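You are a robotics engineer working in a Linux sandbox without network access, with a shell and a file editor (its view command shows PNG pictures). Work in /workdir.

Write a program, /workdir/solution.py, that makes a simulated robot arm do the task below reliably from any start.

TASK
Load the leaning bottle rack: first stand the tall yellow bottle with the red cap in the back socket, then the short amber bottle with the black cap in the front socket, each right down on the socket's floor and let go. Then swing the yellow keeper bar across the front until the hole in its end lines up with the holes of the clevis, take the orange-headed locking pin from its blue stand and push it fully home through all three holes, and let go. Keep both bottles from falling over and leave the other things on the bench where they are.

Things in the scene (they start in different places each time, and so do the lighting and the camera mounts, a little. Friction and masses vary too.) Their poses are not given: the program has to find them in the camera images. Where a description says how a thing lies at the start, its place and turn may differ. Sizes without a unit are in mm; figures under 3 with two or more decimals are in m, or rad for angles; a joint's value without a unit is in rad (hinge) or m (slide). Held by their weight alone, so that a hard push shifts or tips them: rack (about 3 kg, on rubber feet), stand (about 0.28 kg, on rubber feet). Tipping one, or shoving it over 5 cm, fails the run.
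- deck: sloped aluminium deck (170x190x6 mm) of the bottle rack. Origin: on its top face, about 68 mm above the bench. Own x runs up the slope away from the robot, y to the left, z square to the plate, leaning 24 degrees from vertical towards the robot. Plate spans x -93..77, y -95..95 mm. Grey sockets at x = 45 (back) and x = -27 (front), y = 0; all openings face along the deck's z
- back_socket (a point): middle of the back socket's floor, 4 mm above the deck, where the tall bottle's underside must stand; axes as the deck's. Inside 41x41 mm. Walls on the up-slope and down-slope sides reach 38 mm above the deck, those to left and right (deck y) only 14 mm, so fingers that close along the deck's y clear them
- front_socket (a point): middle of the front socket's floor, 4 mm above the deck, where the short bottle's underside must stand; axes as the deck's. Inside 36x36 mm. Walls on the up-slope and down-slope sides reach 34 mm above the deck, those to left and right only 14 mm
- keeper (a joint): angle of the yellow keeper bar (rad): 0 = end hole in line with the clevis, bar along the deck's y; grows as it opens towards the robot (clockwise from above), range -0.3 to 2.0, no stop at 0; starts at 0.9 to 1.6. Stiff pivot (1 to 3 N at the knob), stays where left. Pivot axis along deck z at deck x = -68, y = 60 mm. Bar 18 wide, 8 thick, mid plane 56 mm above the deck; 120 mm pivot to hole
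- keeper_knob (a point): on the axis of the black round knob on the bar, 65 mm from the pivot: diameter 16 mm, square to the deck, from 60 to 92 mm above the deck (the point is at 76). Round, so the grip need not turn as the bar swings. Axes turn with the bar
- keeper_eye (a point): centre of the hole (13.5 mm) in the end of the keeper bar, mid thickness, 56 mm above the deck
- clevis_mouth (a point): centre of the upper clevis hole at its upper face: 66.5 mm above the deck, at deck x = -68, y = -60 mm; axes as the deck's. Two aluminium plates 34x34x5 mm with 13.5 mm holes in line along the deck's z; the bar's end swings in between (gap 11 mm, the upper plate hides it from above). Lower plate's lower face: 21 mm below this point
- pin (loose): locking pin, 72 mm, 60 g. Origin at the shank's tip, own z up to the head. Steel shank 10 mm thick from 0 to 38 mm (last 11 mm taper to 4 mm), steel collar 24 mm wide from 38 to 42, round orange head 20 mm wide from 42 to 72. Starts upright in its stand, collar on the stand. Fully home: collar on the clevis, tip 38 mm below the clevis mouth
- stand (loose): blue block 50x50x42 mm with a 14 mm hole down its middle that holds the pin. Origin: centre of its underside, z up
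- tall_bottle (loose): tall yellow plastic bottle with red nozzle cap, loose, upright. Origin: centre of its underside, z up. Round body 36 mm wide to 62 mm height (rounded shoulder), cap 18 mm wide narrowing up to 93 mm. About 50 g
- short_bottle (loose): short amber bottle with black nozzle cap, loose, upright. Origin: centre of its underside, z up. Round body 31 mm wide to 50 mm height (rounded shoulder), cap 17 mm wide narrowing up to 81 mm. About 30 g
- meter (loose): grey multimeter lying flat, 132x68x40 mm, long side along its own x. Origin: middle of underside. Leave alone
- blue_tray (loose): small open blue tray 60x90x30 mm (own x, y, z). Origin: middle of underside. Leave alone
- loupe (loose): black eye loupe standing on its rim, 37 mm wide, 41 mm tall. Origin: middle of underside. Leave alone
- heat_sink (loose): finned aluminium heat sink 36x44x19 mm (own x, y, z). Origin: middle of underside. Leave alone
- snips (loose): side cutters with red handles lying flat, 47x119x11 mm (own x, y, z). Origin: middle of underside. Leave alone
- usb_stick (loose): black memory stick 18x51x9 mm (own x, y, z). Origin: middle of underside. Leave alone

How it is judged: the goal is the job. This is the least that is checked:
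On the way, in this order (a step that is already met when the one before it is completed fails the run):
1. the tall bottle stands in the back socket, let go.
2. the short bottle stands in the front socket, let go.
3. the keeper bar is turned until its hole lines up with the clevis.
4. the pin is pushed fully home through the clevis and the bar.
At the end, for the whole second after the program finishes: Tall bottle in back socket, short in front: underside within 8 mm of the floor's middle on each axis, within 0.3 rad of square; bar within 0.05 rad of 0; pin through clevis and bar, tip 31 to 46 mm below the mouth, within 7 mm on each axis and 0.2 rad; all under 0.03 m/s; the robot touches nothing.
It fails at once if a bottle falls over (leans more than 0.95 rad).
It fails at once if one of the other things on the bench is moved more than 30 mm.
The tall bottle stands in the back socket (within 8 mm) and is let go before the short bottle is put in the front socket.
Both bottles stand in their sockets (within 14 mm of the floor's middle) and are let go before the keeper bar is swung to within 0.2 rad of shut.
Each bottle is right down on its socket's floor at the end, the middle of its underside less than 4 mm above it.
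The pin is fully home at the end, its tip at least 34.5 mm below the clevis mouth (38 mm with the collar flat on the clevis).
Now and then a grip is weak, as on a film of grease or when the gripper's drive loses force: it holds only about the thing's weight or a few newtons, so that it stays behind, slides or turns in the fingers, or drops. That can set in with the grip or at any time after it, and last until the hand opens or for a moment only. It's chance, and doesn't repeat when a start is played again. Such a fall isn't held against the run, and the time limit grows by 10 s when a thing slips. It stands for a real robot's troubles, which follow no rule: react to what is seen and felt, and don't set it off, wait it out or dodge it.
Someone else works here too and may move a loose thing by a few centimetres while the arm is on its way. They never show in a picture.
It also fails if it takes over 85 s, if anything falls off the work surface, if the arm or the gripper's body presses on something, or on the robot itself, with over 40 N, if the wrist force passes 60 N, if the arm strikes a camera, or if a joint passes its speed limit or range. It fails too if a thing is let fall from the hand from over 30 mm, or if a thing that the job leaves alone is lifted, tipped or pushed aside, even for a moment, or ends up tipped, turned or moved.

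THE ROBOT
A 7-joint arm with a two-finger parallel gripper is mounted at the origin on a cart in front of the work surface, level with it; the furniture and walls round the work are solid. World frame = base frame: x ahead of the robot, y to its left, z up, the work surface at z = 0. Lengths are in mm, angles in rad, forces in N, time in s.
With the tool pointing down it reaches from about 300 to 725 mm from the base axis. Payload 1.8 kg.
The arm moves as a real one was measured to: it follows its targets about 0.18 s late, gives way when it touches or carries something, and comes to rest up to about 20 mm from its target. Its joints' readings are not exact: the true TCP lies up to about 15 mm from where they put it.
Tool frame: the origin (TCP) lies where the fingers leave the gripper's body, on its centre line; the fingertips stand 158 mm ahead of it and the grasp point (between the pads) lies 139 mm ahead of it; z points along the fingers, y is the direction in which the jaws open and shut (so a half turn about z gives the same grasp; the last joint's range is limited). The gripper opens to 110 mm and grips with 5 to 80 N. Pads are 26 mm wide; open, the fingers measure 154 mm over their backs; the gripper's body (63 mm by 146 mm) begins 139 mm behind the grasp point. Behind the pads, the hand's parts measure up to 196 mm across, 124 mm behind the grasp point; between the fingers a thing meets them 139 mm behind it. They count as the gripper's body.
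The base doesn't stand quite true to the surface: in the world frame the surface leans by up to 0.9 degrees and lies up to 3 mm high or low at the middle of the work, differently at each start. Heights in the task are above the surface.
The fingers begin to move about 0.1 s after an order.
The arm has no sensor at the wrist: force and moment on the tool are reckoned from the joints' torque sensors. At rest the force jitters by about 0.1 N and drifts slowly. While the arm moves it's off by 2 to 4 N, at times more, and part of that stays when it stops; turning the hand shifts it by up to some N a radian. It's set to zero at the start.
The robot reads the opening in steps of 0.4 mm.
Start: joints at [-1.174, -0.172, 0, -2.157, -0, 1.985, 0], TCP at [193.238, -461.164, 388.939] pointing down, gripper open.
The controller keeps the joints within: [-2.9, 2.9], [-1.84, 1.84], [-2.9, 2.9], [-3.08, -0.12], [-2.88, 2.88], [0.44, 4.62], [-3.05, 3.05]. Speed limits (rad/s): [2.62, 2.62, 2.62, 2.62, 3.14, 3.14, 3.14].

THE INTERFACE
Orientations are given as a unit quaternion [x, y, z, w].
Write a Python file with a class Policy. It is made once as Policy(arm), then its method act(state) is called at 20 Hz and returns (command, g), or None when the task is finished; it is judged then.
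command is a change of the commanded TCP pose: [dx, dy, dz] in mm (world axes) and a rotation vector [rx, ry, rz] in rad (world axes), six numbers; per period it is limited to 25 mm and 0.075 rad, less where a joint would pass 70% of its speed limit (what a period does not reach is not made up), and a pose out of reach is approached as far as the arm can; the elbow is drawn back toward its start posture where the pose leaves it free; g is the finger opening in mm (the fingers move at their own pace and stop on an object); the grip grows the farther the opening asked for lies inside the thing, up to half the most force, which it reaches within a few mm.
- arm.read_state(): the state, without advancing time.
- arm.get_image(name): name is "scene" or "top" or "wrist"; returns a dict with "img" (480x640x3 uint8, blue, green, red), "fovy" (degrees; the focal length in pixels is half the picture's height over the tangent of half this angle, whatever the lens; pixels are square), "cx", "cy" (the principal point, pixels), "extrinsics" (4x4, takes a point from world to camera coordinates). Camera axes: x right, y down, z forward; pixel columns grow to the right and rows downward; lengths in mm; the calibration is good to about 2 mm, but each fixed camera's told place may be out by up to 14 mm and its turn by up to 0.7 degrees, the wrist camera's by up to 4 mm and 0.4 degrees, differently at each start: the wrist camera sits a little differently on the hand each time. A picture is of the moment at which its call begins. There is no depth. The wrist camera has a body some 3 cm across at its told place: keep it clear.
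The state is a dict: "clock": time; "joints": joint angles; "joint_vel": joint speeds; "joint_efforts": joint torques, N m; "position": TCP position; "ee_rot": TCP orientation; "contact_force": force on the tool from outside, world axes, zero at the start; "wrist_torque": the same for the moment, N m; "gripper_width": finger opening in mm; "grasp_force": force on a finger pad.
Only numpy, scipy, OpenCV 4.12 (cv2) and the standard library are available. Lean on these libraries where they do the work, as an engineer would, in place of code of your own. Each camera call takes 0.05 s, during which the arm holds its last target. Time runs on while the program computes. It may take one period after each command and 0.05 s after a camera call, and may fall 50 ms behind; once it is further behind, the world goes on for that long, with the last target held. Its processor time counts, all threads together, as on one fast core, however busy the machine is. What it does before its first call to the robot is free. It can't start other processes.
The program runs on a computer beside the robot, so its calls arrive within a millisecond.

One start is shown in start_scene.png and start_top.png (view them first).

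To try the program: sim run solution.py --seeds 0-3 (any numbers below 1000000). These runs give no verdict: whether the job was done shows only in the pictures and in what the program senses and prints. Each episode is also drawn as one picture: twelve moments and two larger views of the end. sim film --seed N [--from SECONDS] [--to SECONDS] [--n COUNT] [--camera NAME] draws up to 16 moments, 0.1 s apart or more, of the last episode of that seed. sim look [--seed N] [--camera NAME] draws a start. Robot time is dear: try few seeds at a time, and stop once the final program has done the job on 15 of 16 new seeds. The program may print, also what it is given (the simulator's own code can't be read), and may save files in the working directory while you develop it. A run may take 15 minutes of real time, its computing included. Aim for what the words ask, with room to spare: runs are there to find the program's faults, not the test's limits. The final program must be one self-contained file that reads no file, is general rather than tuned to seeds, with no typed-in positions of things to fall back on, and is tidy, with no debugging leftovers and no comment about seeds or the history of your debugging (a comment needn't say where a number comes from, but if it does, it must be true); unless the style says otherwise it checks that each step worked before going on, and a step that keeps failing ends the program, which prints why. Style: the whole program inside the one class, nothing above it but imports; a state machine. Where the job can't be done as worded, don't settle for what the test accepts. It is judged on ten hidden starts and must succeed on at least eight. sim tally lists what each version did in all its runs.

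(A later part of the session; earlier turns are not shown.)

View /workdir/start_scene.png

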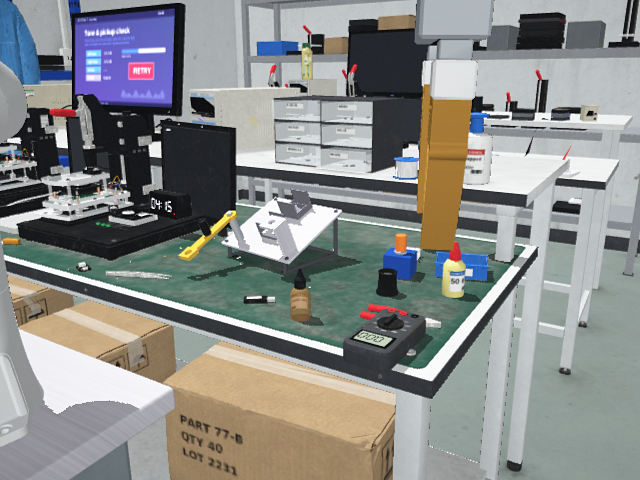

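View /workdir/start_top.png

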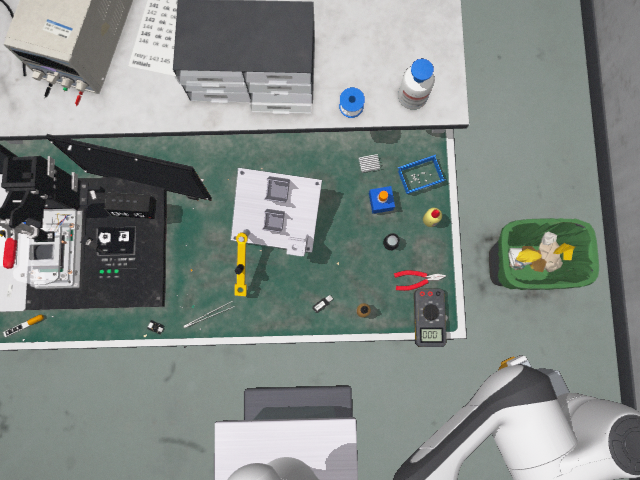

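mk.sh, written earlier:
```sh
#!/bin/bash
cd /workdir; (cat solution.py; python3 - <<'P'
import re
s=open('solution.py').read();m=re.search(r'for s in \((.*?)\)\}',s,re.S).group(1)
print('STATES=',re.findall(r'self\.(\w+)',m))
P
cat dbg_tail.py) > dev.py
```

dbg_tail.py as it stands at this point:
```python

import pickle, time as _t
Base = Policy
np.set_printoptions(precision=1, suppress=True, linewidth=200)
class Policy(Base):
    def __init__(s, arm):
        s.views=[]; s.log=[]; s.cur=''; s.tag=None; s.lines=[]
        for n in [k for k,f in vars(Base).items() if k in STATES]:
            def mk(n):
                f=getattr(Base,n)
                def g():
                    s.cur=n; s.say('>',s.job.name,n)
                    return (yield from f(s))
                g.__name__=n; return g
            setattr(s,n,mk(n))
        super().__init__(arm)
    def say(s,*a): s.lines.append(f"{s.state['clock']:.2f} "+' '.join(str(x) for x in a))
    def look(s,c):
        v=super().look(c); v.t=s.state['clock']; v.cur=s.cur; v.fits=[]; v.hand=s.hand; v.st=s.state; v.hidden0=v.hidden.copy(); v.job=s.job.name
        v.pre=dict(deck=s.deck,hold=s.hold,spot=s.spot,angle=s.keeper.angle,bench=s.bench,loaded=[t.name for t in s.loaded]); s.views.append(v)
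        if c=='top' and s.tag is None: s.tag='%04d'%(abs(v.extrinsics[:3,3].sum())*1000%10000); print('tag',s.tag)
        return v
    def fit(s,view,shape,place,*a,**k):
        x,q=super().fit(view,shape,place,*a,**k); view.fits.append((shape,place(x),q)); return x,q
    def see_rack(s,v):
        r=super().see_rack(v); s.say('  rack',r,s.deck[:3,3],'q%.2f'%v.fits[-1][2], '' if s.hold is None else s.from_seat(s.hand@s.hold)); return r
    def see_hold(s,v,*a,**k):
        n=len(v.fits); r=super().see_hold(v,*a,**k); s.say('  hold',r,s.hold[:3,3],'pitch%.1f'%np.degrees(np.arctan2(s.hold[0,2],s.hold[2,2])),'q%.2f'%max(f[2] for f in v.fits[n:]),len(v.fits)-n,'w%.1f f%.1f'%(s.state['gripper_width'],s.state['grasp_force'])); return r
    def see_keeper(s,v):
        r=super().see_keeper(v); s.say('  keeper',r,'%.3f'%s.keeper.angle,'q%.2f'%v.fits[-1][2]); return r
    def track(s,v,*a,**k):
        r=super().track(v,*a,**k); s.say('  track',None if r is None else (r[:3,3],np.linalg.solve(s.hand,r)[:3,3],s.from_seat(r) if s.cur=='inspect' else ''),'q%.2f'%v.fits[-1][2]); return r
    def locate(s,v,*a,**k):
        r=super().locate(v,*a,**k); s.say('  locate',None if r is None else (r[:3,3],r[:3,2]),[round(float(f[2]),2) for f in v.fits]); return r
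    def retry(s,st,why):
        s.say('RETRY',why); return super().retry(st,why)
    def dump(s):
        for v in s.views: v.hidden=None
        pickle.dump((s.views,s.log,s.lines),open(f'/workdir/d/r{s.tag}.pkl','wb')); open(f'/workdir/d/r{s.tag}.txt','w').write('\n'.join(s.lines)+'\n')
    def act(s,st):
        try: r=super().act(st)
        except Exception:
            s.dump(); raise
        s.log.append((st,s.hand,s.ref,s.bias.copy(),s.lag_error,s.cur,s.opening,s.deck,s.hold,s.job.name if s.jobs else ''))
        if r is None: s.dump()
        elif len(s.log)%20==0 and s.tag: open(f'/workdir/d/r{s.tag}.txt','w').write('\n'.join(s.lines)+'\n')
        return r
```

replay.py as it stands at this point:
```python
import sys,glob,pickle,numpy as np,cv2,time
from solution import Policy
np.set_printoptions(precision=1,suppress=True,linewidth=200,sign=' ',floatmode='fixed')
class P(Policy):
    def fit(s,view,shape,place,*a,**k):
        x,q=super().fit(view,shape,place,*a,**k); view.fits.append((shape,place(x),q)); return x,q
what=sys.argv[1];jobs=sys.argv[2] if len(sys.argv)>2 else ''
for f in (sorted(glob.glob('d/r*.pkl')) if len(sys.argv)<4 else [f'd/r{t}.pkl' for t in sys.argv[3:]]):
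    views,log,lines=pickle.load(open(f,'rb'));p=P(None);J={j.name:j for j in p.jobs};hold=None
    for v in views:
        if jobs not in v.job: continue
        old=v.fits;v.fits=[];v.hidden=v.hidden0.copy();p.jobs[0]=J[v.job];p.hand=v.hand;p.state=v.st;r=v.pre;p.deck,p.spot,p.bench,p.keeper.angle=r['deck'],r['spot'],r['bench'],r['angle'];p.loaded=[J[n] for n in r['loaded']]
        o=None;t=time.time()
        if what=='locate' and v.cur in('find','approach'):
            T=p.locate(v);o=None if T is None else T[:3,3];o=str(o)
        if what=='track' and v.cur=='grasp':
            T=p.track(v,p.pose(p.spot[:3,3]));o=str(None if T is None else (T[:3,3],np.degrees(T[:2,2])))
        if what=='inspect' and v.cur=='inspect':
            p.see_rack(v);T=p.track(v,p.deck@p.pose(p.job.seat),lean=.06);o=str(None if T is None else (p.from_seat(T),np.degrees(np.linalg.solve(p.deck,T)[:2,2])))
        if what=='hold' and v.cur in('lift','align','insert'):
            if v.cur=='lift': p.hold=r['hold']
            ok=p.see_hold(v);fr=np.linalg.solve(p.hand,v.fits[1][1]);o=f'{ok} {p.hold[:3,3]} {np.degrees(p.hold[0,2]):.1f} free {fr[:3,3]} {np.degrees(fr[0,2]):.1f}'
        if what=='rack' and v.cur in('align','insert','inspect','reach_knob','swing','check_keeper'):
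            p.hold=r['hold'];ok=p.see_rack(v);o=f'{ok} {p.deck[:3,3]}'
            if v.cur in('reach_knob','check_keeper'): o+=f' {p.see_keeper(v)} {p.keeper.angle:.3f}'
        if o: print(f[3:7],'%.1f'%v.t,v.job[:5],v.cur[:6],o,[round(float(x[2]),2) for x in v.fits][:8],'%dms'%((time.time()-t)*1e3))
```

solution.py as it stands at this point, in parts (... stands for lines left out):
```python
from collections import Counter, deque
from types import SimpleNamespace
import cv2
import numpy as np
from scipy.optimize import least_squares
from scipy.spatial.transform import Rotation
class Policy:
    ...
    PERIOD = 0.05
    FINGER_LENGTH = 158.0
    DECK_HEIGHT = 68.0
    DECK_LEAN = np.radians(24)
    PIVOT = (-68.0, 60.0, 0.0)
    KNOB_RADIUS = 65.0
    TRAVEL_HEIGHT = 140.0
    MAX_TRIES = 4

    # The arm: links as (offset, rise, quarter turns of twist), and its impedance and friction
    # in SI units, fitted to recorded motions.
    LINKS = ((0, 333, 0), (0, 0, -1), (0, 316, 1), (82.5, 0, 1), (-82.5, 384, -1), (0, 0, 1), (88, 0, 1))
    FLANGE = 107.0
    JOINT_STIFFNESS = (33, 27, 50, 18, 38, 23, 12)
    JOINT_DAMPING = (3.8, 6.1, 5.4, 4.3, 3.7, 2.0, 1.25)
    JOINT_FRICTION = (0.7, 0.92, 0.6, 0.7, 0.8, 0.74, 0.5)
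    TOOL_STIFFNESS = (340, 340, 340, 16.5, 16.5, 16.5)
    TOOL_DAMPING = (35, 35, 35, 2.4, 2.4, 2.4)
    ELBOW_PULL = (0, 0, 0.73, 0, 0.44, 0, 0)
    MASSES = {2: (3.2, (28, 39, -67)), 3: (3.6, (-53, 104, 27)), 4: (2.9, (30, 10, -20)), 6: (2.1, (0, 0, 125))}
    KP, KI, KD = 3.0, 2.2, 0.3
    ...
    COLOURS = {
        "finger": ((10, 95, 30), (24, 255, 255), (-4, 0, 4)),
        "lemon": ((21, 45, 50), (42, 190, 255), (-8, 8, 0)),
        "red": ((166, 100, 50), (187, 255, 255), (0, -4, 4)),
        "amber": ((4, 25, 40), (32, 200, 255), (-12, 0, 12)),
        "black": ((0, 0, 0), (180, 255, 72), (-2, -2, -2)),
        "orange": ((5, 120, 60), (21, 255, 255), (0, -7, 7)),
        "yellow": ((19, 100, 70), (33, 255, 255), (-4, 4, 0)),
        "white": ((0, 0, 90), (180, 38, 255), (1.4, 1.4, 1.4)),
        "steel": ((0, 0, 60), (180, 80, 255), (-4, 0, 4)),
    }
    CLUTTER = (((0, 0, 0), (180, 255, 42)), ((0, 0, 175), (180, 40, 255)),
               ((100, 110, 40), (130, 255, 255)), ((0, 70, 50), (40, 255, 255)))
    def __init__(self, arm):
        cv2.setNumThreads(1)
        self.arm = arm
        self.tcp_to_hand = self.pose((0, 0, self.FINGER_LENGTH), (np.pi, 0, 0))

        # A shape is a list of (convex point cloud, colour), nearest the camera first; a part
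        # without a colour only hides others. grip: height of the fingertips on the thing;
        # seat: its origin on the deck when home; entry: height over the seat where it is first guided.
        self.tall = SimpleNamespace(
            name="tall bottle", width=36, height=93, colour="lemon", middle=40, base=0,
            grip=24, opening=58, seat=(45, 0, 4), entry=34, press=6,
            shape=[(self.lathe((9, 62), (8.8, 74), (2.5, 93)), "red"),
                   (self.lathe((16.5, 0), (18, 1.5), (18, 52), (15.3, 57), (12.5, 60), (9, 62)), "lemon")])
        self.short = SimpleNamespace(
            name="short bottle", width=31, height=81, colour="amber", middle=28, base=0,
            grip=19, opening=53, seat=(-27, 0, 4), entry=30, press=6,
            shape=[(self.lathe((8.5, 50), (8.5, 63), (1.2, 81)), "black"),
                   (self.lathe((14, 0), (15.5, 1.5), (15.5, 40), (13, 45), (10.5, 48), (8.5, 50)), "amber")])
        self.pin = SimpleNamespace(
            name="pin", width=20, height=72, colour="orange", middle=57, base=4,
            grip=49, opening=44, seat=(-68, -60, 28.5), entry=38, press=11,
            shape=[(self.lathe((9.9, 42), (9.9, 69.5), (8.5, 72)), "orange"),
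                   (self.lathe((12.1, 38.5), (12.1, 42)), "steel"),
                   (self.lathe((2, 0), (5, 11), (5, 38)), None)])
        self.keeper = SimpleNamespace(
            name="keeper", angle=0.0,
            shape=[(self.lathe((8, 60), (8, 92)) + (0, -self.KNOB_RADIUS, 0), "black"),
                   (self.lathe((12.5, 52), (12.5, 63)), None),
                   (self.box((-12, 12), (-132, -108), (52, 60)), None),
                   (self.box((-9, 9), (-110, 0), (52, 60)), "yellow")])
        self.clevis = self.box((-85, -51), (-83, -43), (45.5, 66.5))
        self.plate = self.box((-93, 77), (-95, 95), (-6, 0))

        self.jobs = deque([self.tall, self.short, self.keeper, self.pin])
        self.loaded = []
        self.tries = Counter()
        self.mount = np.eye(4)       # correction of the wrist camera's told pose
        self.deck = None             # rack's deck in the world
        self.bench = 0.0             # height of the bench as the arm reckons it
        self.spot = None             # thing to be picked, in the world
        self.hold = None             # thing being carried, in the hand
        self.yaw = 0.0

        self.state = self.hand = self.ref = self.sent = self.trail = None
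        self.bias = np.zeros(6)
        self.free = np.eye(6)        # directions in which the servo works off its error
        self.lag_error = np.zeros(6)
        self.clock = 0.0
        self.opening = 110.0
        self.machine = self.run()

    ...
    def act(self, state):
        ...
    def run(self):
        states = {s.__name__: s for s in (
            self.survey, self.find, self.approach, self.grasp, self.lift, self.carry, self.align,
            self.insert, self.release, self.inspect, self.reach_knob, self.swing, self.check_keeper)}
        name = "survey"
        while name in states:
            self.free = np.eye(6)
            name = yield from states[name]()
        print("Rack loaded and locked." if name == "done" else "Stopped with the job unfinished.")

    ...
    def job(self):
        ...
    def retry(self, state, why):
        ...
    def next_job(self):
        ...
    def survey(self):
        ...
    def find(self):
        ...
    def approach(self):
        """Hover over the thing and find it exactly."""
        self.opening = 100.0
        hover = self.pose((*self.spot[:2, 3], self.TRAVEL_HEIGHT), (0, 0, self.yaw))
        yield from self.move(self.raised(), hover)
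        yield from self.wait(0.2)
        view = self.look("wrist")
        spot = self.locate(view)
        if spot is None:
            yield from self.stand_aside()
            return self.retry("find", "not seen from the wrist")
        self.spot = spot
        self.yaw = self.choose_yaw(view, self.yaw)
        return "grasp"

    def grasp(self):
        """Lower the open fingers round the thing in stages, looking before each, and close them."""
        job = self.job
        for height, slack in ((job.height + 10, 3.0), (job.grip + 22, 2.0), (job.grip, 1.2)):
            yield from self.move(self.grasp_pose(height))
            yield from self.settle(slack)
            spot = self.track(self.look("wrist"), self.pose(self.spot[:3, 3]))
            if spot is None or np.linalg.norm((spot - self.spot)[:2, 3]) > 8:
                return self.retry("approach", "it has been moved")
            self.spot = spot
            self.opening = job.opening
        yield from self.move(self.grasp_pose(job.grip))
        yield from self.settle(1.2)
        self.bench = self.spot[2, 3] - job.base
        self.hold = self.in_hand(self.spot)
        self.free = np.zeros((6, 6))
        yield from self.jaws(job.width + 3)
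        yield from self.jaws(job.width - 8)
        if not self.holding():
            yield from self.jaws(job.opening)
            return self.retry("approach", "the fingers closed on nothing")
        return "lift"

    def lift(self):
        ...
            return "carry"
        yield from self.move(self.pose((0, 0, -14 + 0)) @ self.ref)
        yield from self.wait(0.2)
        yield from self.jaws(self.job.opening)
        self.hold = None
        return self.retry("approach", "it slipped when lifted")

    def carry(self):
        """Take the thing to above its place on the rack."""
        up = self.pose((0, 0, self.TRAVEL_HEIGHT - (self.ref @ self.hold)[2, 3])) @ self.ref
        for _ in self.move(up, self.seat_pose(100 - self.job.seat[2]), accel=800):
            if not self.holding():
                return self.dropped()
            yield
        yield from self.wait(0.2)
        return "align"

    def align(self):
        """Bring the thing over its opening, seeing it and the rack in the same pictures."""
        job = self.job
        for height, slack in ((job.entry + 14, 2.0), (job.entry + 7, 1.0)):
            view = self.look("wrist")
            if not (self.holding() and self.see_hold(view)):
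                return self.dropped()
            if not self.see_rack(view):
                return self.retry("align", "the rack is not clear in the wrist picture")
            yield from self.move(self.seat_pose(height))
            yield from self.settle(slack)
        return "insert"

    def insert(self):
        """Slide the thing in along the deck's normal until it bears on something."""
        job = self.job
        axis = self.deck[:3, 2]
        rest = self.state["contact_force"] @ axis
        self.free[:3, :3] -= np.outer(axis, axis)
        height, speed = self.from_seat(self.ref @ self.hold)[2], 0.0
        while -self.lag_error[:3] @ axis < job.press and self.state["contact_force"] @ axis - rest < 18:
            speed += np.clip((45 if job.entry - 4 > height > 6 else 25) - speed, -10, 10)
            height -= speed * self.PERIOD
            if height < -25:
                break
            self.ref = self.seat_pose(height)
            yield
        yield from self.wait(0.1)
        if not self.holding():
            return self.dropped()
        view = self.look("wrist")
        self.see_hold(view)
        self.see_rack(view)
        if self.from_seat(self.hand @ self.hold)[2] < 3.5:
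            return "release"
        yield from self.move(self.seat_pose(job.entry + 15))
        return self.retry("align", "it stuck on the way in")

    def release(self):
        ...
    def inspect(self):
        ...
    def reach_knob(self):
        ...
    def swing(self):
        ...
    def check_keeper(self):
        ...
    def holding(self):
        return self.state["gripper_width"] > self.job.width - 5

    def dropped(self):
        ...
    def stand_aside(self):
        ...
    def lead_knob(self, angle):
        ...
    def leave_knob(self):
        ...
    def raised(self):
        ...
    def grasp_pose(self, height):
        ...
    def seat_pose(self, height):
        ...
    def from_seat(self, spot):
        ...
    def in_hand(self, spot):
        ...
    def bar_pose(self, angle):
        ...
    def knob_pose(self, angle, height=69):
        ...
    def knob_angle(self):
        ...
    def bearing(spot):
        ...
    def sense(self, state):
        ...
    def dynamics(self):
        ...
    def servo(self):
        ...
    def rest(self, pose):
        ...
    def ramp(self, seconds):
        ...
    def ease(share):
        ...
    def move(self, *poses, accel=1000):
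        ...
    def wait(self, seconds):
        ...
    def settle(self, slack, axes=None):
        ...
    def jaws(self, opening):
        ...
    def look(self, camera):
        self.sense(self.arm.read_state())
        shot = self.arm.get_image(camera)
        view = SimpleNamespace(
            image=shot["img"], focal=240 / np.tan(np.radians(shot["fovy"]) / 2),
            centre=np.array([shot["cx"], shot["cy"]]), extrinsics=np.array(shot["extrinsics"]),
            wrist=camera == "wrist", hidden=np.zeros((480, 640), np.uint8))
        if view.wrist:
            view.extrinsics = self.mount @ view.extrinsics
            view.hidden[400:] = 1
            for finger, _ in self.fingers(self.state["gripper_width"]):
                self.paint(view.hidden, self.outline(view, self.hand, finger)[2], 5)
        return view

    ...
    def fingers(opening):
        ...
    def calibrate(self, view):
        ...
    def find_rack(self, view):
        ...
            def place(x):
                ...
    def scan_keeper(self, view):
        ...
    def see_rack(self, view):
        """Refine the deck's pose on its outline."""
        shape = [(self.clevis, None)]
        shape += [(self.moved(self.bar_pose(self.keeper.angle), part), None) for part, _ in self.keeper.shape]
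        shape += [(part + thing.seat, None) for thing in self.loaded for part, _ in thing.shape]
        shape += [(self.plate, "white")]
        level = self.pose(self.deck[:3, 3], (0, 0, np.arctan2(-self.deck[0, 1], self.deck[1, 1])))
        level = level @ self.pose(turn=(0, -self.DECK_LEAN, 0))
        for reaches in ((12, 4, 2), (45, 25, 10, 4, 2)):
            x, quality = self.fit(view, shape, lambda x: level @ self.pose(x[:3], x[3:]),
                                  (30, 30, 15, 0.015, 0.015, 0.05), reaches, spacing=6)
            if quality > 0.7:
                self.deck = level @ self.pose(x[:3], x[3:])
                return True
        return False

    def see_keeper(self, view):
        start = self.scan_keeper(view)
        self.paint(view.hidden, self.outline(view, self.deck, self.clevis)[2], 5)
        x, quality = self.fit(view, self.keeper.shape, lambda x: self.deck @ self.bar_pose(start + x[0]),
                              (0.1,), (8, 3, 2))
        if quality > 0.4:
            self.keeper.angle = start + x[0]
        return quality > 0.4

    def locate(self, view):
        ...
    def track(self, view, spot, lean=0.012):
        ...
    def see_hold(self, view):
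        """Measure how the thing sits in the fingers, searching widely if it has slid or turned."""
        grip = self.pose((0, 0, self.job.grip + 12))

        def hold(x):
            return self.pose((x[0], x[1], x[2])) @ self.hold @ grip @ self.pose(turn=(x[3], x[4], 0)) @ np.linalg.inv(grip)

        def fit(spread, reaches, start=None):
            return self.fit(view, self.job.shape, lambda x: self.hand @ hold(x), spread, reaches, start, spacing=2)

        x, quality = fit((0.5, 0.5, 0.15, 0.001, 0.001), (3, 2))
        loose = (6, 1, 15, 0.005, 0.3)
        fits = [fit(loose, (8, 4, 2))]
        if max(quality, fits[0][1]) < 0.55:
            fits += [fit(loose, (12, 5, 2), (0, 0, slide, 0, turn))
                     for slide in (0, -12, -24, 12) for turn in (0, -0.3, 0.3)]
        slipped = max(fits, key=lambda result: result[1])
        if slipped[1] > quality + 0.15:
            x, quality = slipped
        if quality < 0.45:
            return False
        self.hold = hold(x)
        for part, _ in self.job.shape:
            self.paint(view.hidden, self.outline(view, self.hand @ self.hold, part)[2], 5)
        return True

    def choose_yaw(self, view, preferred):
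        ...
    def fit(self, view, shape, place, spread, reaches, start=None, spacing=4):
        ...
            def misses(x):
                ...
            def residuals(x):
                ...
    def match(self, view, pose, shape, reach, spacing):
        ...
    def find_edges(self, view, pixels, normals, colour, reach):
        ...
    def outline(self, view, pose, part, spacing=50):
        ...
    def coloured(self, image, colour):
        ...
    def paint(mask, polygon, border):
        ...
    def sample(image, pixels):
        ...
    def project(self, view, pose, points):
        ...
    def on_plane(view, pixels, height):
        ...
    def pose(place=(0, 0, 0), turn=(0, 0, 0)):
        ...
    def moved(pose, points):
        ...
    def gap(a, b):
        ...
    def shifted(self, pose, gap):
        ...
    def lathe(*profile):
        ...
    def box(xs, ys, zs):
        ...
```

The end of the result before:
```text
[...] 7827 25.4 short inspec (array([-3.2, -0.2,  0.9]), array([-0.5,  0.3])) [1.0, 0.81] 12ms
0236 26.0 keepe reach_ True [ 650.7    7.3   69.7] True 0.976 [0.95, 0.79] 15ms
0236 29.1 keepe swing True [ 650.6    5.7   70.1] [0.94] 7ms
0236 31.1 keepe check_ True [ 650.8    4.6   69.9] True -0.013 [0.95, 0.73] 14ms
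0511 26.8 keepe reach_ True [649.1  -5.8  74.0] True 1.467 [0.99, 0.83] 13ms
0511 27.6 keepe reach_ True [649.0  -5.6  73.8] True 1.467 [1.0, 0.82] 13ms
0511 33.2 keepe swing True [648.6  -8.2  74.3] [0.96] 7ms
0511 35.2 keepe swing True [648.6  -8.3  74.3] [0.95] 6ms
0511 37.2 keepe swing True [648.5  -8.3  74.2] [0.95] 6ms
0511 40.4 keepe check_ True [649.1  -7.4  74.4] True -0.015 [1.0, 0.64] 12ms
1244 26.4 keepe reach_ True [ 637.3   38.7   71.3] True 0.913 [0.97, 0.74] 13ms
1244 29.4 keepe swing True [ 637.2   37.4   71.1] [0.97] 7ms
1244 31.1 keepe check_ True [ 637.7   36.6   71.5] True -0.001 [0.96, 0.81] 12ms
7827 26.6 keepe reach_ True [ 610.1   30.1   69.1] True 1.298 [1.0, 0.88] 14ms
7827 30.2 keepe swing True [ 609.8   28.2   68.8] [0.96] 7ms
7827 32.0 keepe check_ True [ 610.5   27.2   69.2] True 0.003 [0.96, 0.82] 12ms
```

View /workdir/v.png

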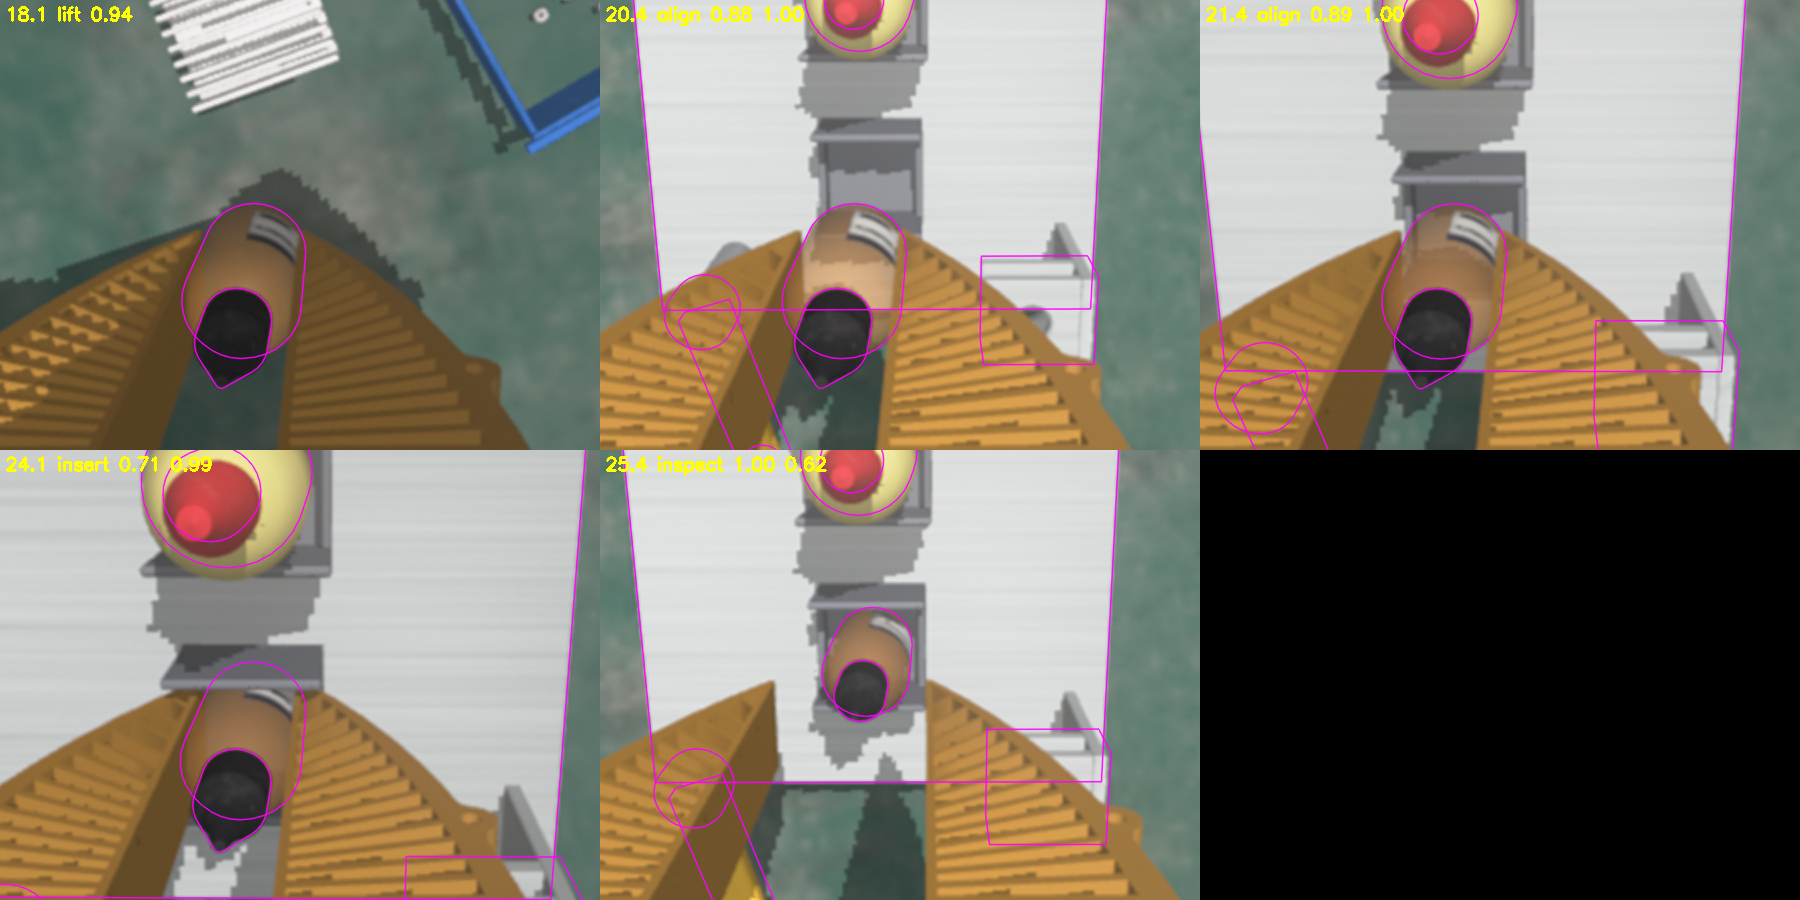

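```bash
cd /workdir; python3 - <<'E'
s=open('solution.py').read()
def rep(a,b):
    global s
    assert a in s,a
    s=s.replace(a,b)
a=s.index('    def grasp(self):');b=s.index('    def carry(self):')
s=s[:a]+'''    def descend(self):
        """Lower the open fingers round the thing in stages, looking after each."""
        job = self.job
        for height, slack in ((job.height + 10, 3.0), (job.grip + 20, 2.0), (job.grip, 2.0)):
            yield from self.move(self.grasp_pose(height))
            yield from self.settle(slack)
            if not self.follow():
                return self.retry("approach", "it has been moved")
            self.opening = job.opening
        return "grasp"

    def grasp(self):
        """Close the fingers and feel whether they grip firmly."""
        job = self.job
        yield from self.move(self.grasp_pose(job.grip))
        yield from self.settle(1.2)
        self.bench = self.spot[2, 3] - job.base
        self.hold = self.in_hand(self.spot)
        self.rest(self.ref)
        yield from self.jaws(job.width + 3)
        yield from self.jaws(self.SHUT)
        if self.holding() and self.state["grasp_force"] > self.FIRM_GRIP:
            return "lift"
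        return (yield from self.regrasp("the grip is weak"))

    def lift(self):
        """Raise the thing a little and see that it comes along."""
        low, start = self.ref, self.hold
        yield from self.move(self.pose((0, 0, 12)) @ low)
        yield from self.wait(0.2)
        if (self.holding() and self.see_hold(self.look("wrist")) and self.hold[2, 3] > start[2, 3] - 4
                and self.state["grasp_force"] > self.FIRM_GRIP):
            return "carry"
        yield from self.move(self.pose((0, 0, max(start[2, 3] - self.hold[2, 3], 0))) @ low)
        yield from self.wait(0.2)
        return (yield from self.regrasp("it slipped when lifted"))

'''+s[b:]
rep('self.approach, self.grasp,','self.approach, self.descend, self.grasp,')
rep('''        self.yaw = self.choose_yaw(view, self.yaw)
        return "grasp"''','''        self.yaw = self.choose_yaw(view, self.yaw)
        return "descend"''')
rep('''        return self.state["gripper_width"] > self.job.width - 5
''','''        return self.state["gripper_width"] > self.SHUT + 4

    def follow(self):
        """Look at the thing to be picked again; false if it is no longer where it was."""
        spot = self.track(self.look("wrist"), self.pose(self.spot[:3, 3]))
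        if spot is None or np.linalg.norm((spot - self.spot)[:2, 3]) > 8:
            return False
        self.spot = spot
        return True

    def regrasp(self, why):
        yield from self.jaws(self.job.opening)
        self.hold = None
        return self.retry("grasp" if self.follow() else "approach", why)
''')
rep('    MAX_TRIES = 4\n','    SHUT = 5.0\n    FIRM_GRIP = 28.0\n    MAX_TRIES = 4\n')
rep('''        view = self.look("wrist")
        self.see_hold(view)
        self.see_rack(view)
''','''        view = self.look("wrist")
        self.hide(view, self.deck, job.rim)
        self.see_hold(view)
        self.see_rack(view)
''')
rep('''        self.see_rack(view)
        spot = self.track(''','''        self.see_rack(view)
        self.hide(view, self.deck, self.job.rim)
        spot = self.track(''')
rep("entry=34, press=6,\n","entry=34, press=6,\n            rim=[(self.box((65.5, 68.5), (-24, 24), (0, 38)), None)],\n")
rep("entry=30, press=6,\n","entry=30, press=6,\n            rim=[(self.box((-9, -6), (-21, 21), (0, 34)), None)],\n")
rep("entry=38, press=11,\n","entry=38, press=11, rim=[],\n")
rep('''            for finger, _ in self.fingers(self.state["gripper_width"]):
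                self.paint(view.hidden, self.outline(view, self.hand, finger)[2], 5)
        return view
''','''            self.hide(view, self.hand, self.fingers(self.state["gripper_width"]))
        return view

    def hide(self, view, pose, shape):
        """Leave the part of the picture that a shape covers out of later fits."""
        for part, _ in shape:
            self.paint(view.hidden, self.outline(view, pose, part)[2], 5)
''')
rep('''        for part, _ in self.job.shape:
            self.paint(view.hidden, self.outline(view, self.hand @ self.hold, part)[2], 5)
''','''        self.hide(view, self.hand @ self.hold, self.job.shape)
''')
rep("self.paint(view.hidden, self.outline(view, self.deck, self.clevis)[2], 5)","self.hide(view, self.deck, self.clevis)")
rep("self.clevis = self.box((-85, -51), (-83, -43), (45.5, 66.5))","self.clevis = [(self.box((-85, -51), (-83, -43), (45.5, 66.5)), None)]")
rep("shape = [(self.clevis, None)]","shape = list(self.clevis)")
rep("if slipped[1] > quality + 0.15:","if slipped[1] > quality + 0.12:")
rep('''        def fit(spread, reaches, start=None):
            return self.fit(view, self.job.shape,''','''        shape = [(part, None if colour == "steel" else colour) for part, colour in self.job.shape]

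        def fit(spread, reaches, start=None):
            return self.fit(view, shape,''')
rep("fit((0.5, 0.5, 0.15, 0.001, 0.001), (3, 2))","fit((0.3, 0.5, 0.15, 0.001, 0.001), (3, 2))")
open('solution.py','w').write(s)
s=open('dbg_tail.py').read()
rep("        if r is None: s.dump()","""        w=s.hold is not None and s.cur in('lift','carry','align','insert') and st['grasp_force']<28
        if w!=getattr(s,'wk',False): s.wk=w; print('   ~ %.2f %s force %.1f width %.1f'%(st['clock'],s.cur,st['grasp_force'],st['gripper_width']))
        if r is None: s.dump()""")
open('dbg_tail.py','w').write(s)
E
sed -i "s/v.cur=='grasp'/v.cur in('grasp','descend')/; s/ok=p.see_hold(v);/v.cur=='insert' and p.hide(v,p.deck,p.job.rim);ok=p.see_hold(v);/" replay.py; python3 replay.py hold | grep -E "insert|pin"; ./mk.sh; sim run dev.py --seeds 4-11
```

```text
0236 11.6 tall  insert True [  1.0   0.4 -24.0] -1.5 free [  0.6   0.7 -25.9] -2.0 [0.85, 0.9] 10ms
0236 23.4 short insert True [  0.0   0.3 -19.2] -1.5 free [ -0.8   0.5 -19.0] -0.6 [0.93, 0.98] 10ms
0236 37.3 pin lift True [  0.5   0.2 -48.5] -0.3 free [  0.4   0.2 -47.9] 0.0 [1.0, 1.0] 9ms
0236 39.5 pin align True [  0.4   0.3 -48.5] -0.3 free [  0.3   0.3 -48.2] -0.2 [1.0, 1.0] 9ms
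0236 40.0 pin align True [  0.4   0.3 -48.5] -0.3 free [  0.3   0.3 -48.6] -0.3 [1.0, 1.0] 9ms
0236 41.9 pin insert True [  0.3   0.2 -48.5] -0.3 free [ -0.6   0.3 -48.4] 0.6 [1.0, 1.0] 9ms
0511 11.3 tall  insert True [  0.8   0.3 -23.4] -1.0 free [  0.3   0.3 -23.9] -0.8 [0.99, 0.99] 10ms
0511 23.9 short insert True [  0.8   0.4 -18.2] -1.2 free [  0.3   0.5 -18.7] -0.8 [0.98, 1.0] 9ms
0511 45.2 pin lift True [ -3.2   0.3 -48.7] 1.9 free [ -2.1   0.1 -45.2] 2.1 [0.95, 1.0] 10ms
0511 47.4 pin align True [ -3.3   0.4 -48.7] 1.9 free [ -2.6   0.4 -48.9] 1.1 [1.0, 1.0] 9ms
0511 47.9 pin align True [ -3.4   0.4 -48.7] 1.9 free [ -2.6   0.4 -48.8] 1.0 [1.0, 1.0] 8ms
0511 50.5 pin insert True [ -6.0   0.6 -50.0] 3.5 free [ -6.0   0.6 -50.0] 3.5 [0.77, 1.0] 10ms
1244 11.4 tall  insert True [ -0.2   0.3 -24.1] -0.8 free [ -0.9   0.5 -24.6] -0.4 [1.0, 0.95] 10ms
1244 23.9 short insert True [  0.1   0.5 -18.2] -0.5 free [ -0.5   0.6 -18.7] -0.2 [0.95, 0.98] 10ms
1244 37.2 pin lift True [ -1.1   0.6 -48.4] 0.0 free [ -0.4   0.3 -44.4] 1.1 [1.0, 1.0] 9ms
1244 39.5 pin align True [ -1.1   0.8 -48.4] 0.0 free [ -0.2   0.9 -46.7] -0.2 [0.89, 1.0] 9ms
1244 40.1 pin align True [ -1.1   0.8 -48.3] 0.0 free [ -0.4   0.7 -47.6] -0.4 [1.0, 1.0] 8ms
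1244 42.4 pin insert True [ -1.1   0.8 -48.3] 0.0 free [ -0.8   0.7 -47.7] -0.1 [0.95, 0.89] 9ms
3673 11.5 tall  insert True [  0.5   0.6 -23.1] -0.7 free [ -0.0   0.2 -22.9] -0.2 [0.88, 0.91] 11ms
3673 22.9 short insert True [  1.0   0.7 -18.6] -0.8 free [ -0.2   0.6 -17.2] 1.0 [0.88, 0.91] 10ms
3673 25.4 short insert True [  1.4   0.6 -18.6] -0.8 free [ -0.8   0.5 -16.2] 2.6 [0.8, 0.85] 11ms
3673 29.0 short insert True [  0.9   0.3 -17.3] 0.6 free [ -1.2   0.2 -16.2] 3.4 [0.87, 0.91] 12ms
3673 31.9 short insert True [  1.0   0.3 -17.5] 0.7 free [ -1.4   0.3 -17.1] 3.4 [0.82, 0.87] 12ms
7827 11.6 tall  insert True [  1.2   0.5 -28.7] -2.5 free [  0.6   0.4 -28.0] -1.8 [0.96, 0.95] 10ms
7827 24.1 short insert True [ -1.1   0.6 -13.9] 0.1 free [ -1.1   0.6 -13.9] 0.1 [0.19, 1.0] 11ms
seed 4: ran (45.4 s)
  peaks (forces smoothed over 0.04 s; joint_speed as a share of its limit): {'wrist_N': 17.95, 'joint_speed': 0.4}
  printed:
    tag 3673
    Rack loaded and locked.
seed 5: ran (46.4 s)
  peaks (forces smoothed over 0.04 s; joint_speed as a share of its limit): {'wrist_N': 19.2, 'joint_speed': 0.51}
  printed:
    tag 4711
    Rack loaded and locked.
seed 6: ran (44.84 s, 0.09 s of it while the program computed)
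  peaks (forces smoothed over 0.04 s; joint_speed as a share of its limit): {'wrist_N': 17.9, 'joint_speed': 0.5}
  printed:
    tag 2297
    Rack loaded and locked.
seed 7: ran (45.19 s, 0.09 s of it while the program computed)
  peaks (forces smoothed over 0.04 s; joint_speed as a share of its limit): {'wrist_N': 16.3, 'joint_speed': 0.47}
  printed:
    tag 0935
    Rack loaded and locked.
seed 8: ran (45.14 s, 0.09 s of it while the program computed)
  peaks (forces smoothed over 0.04 s; joint_speed as a share of its limit): {'wrist_N': 19.46, 'joint_speed': 0.55}; upsets: ['tall_bottle was moved 16 mm at 1.8 s']
  printed:
    tag 9288
    Rack loaded and locked.
seed 9: ran (47.95 s)
  peaks (forces smoothed over 0.04 s; joint_speed as a share of its limit): {'wrist_N': 16.23, 'joint_speed': 0.41}; upsets: ['tall_bottle was moved 22 mm at 2.1 s']
  printed:
    tag 2049
       ~ 37.55 lift force 10.6 width 17.4
    38.8 s, pin: it slipped when lifted; trying again.
       ~ 38.85 grasp force 0.0 width 43.8
    Rack loaded and locked.
seed 10: ran (50.15 s)
  peaks (forces smoothed over 0.04 s; joint_speed as a share of its limit): {'wrist_N': 15.98, 'joint_speed': 0.55}
  printed:
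    tag 8437
       ~ 5.85 lift force 22.1 width 32.9
    7.0 s, tall bottle: it slipped when lifted; trying again.
       ~ 7.00 grasp force 0.0 width 57.8
       ~ 8.25 lift force 22.1 width 32.9
    9.3 s, tall bottle: it slipped when lifted; trying again.
       ~ 9.40 grasp force 0.0 width 57.8
    Rack loaded and locked.
seed 11: ran (46.25 s)
  peaks (forces smoothed over 0.04 s; joint_speed as a share of its limit): {'wrist_N': 13.96, 'joint_speed': 0.51}
  printed:
    tag 3681
    Rack loaded and locked.
seed 4 drawn, picture: /workdir/pics/film_23_4.png
seed 5 drawn, picture: /workdir/pics/film_23_5.png
seed 6 drawn, picture: /workdir/pics/film_23_6.png
seed 7 drawn, picture: /workdir/pics/film_23_7.png
seed 8 drawn, picture: /workdir/pics/film_23_8.png
seed 9 drawn, picture: /workdir/pics/film_23_9.png
seed 10 drawn, picture: /workdir/pics/film_23_10.png
seed 11 drawn, picture: /workdir/pics/film_23_11.png
8 run
```

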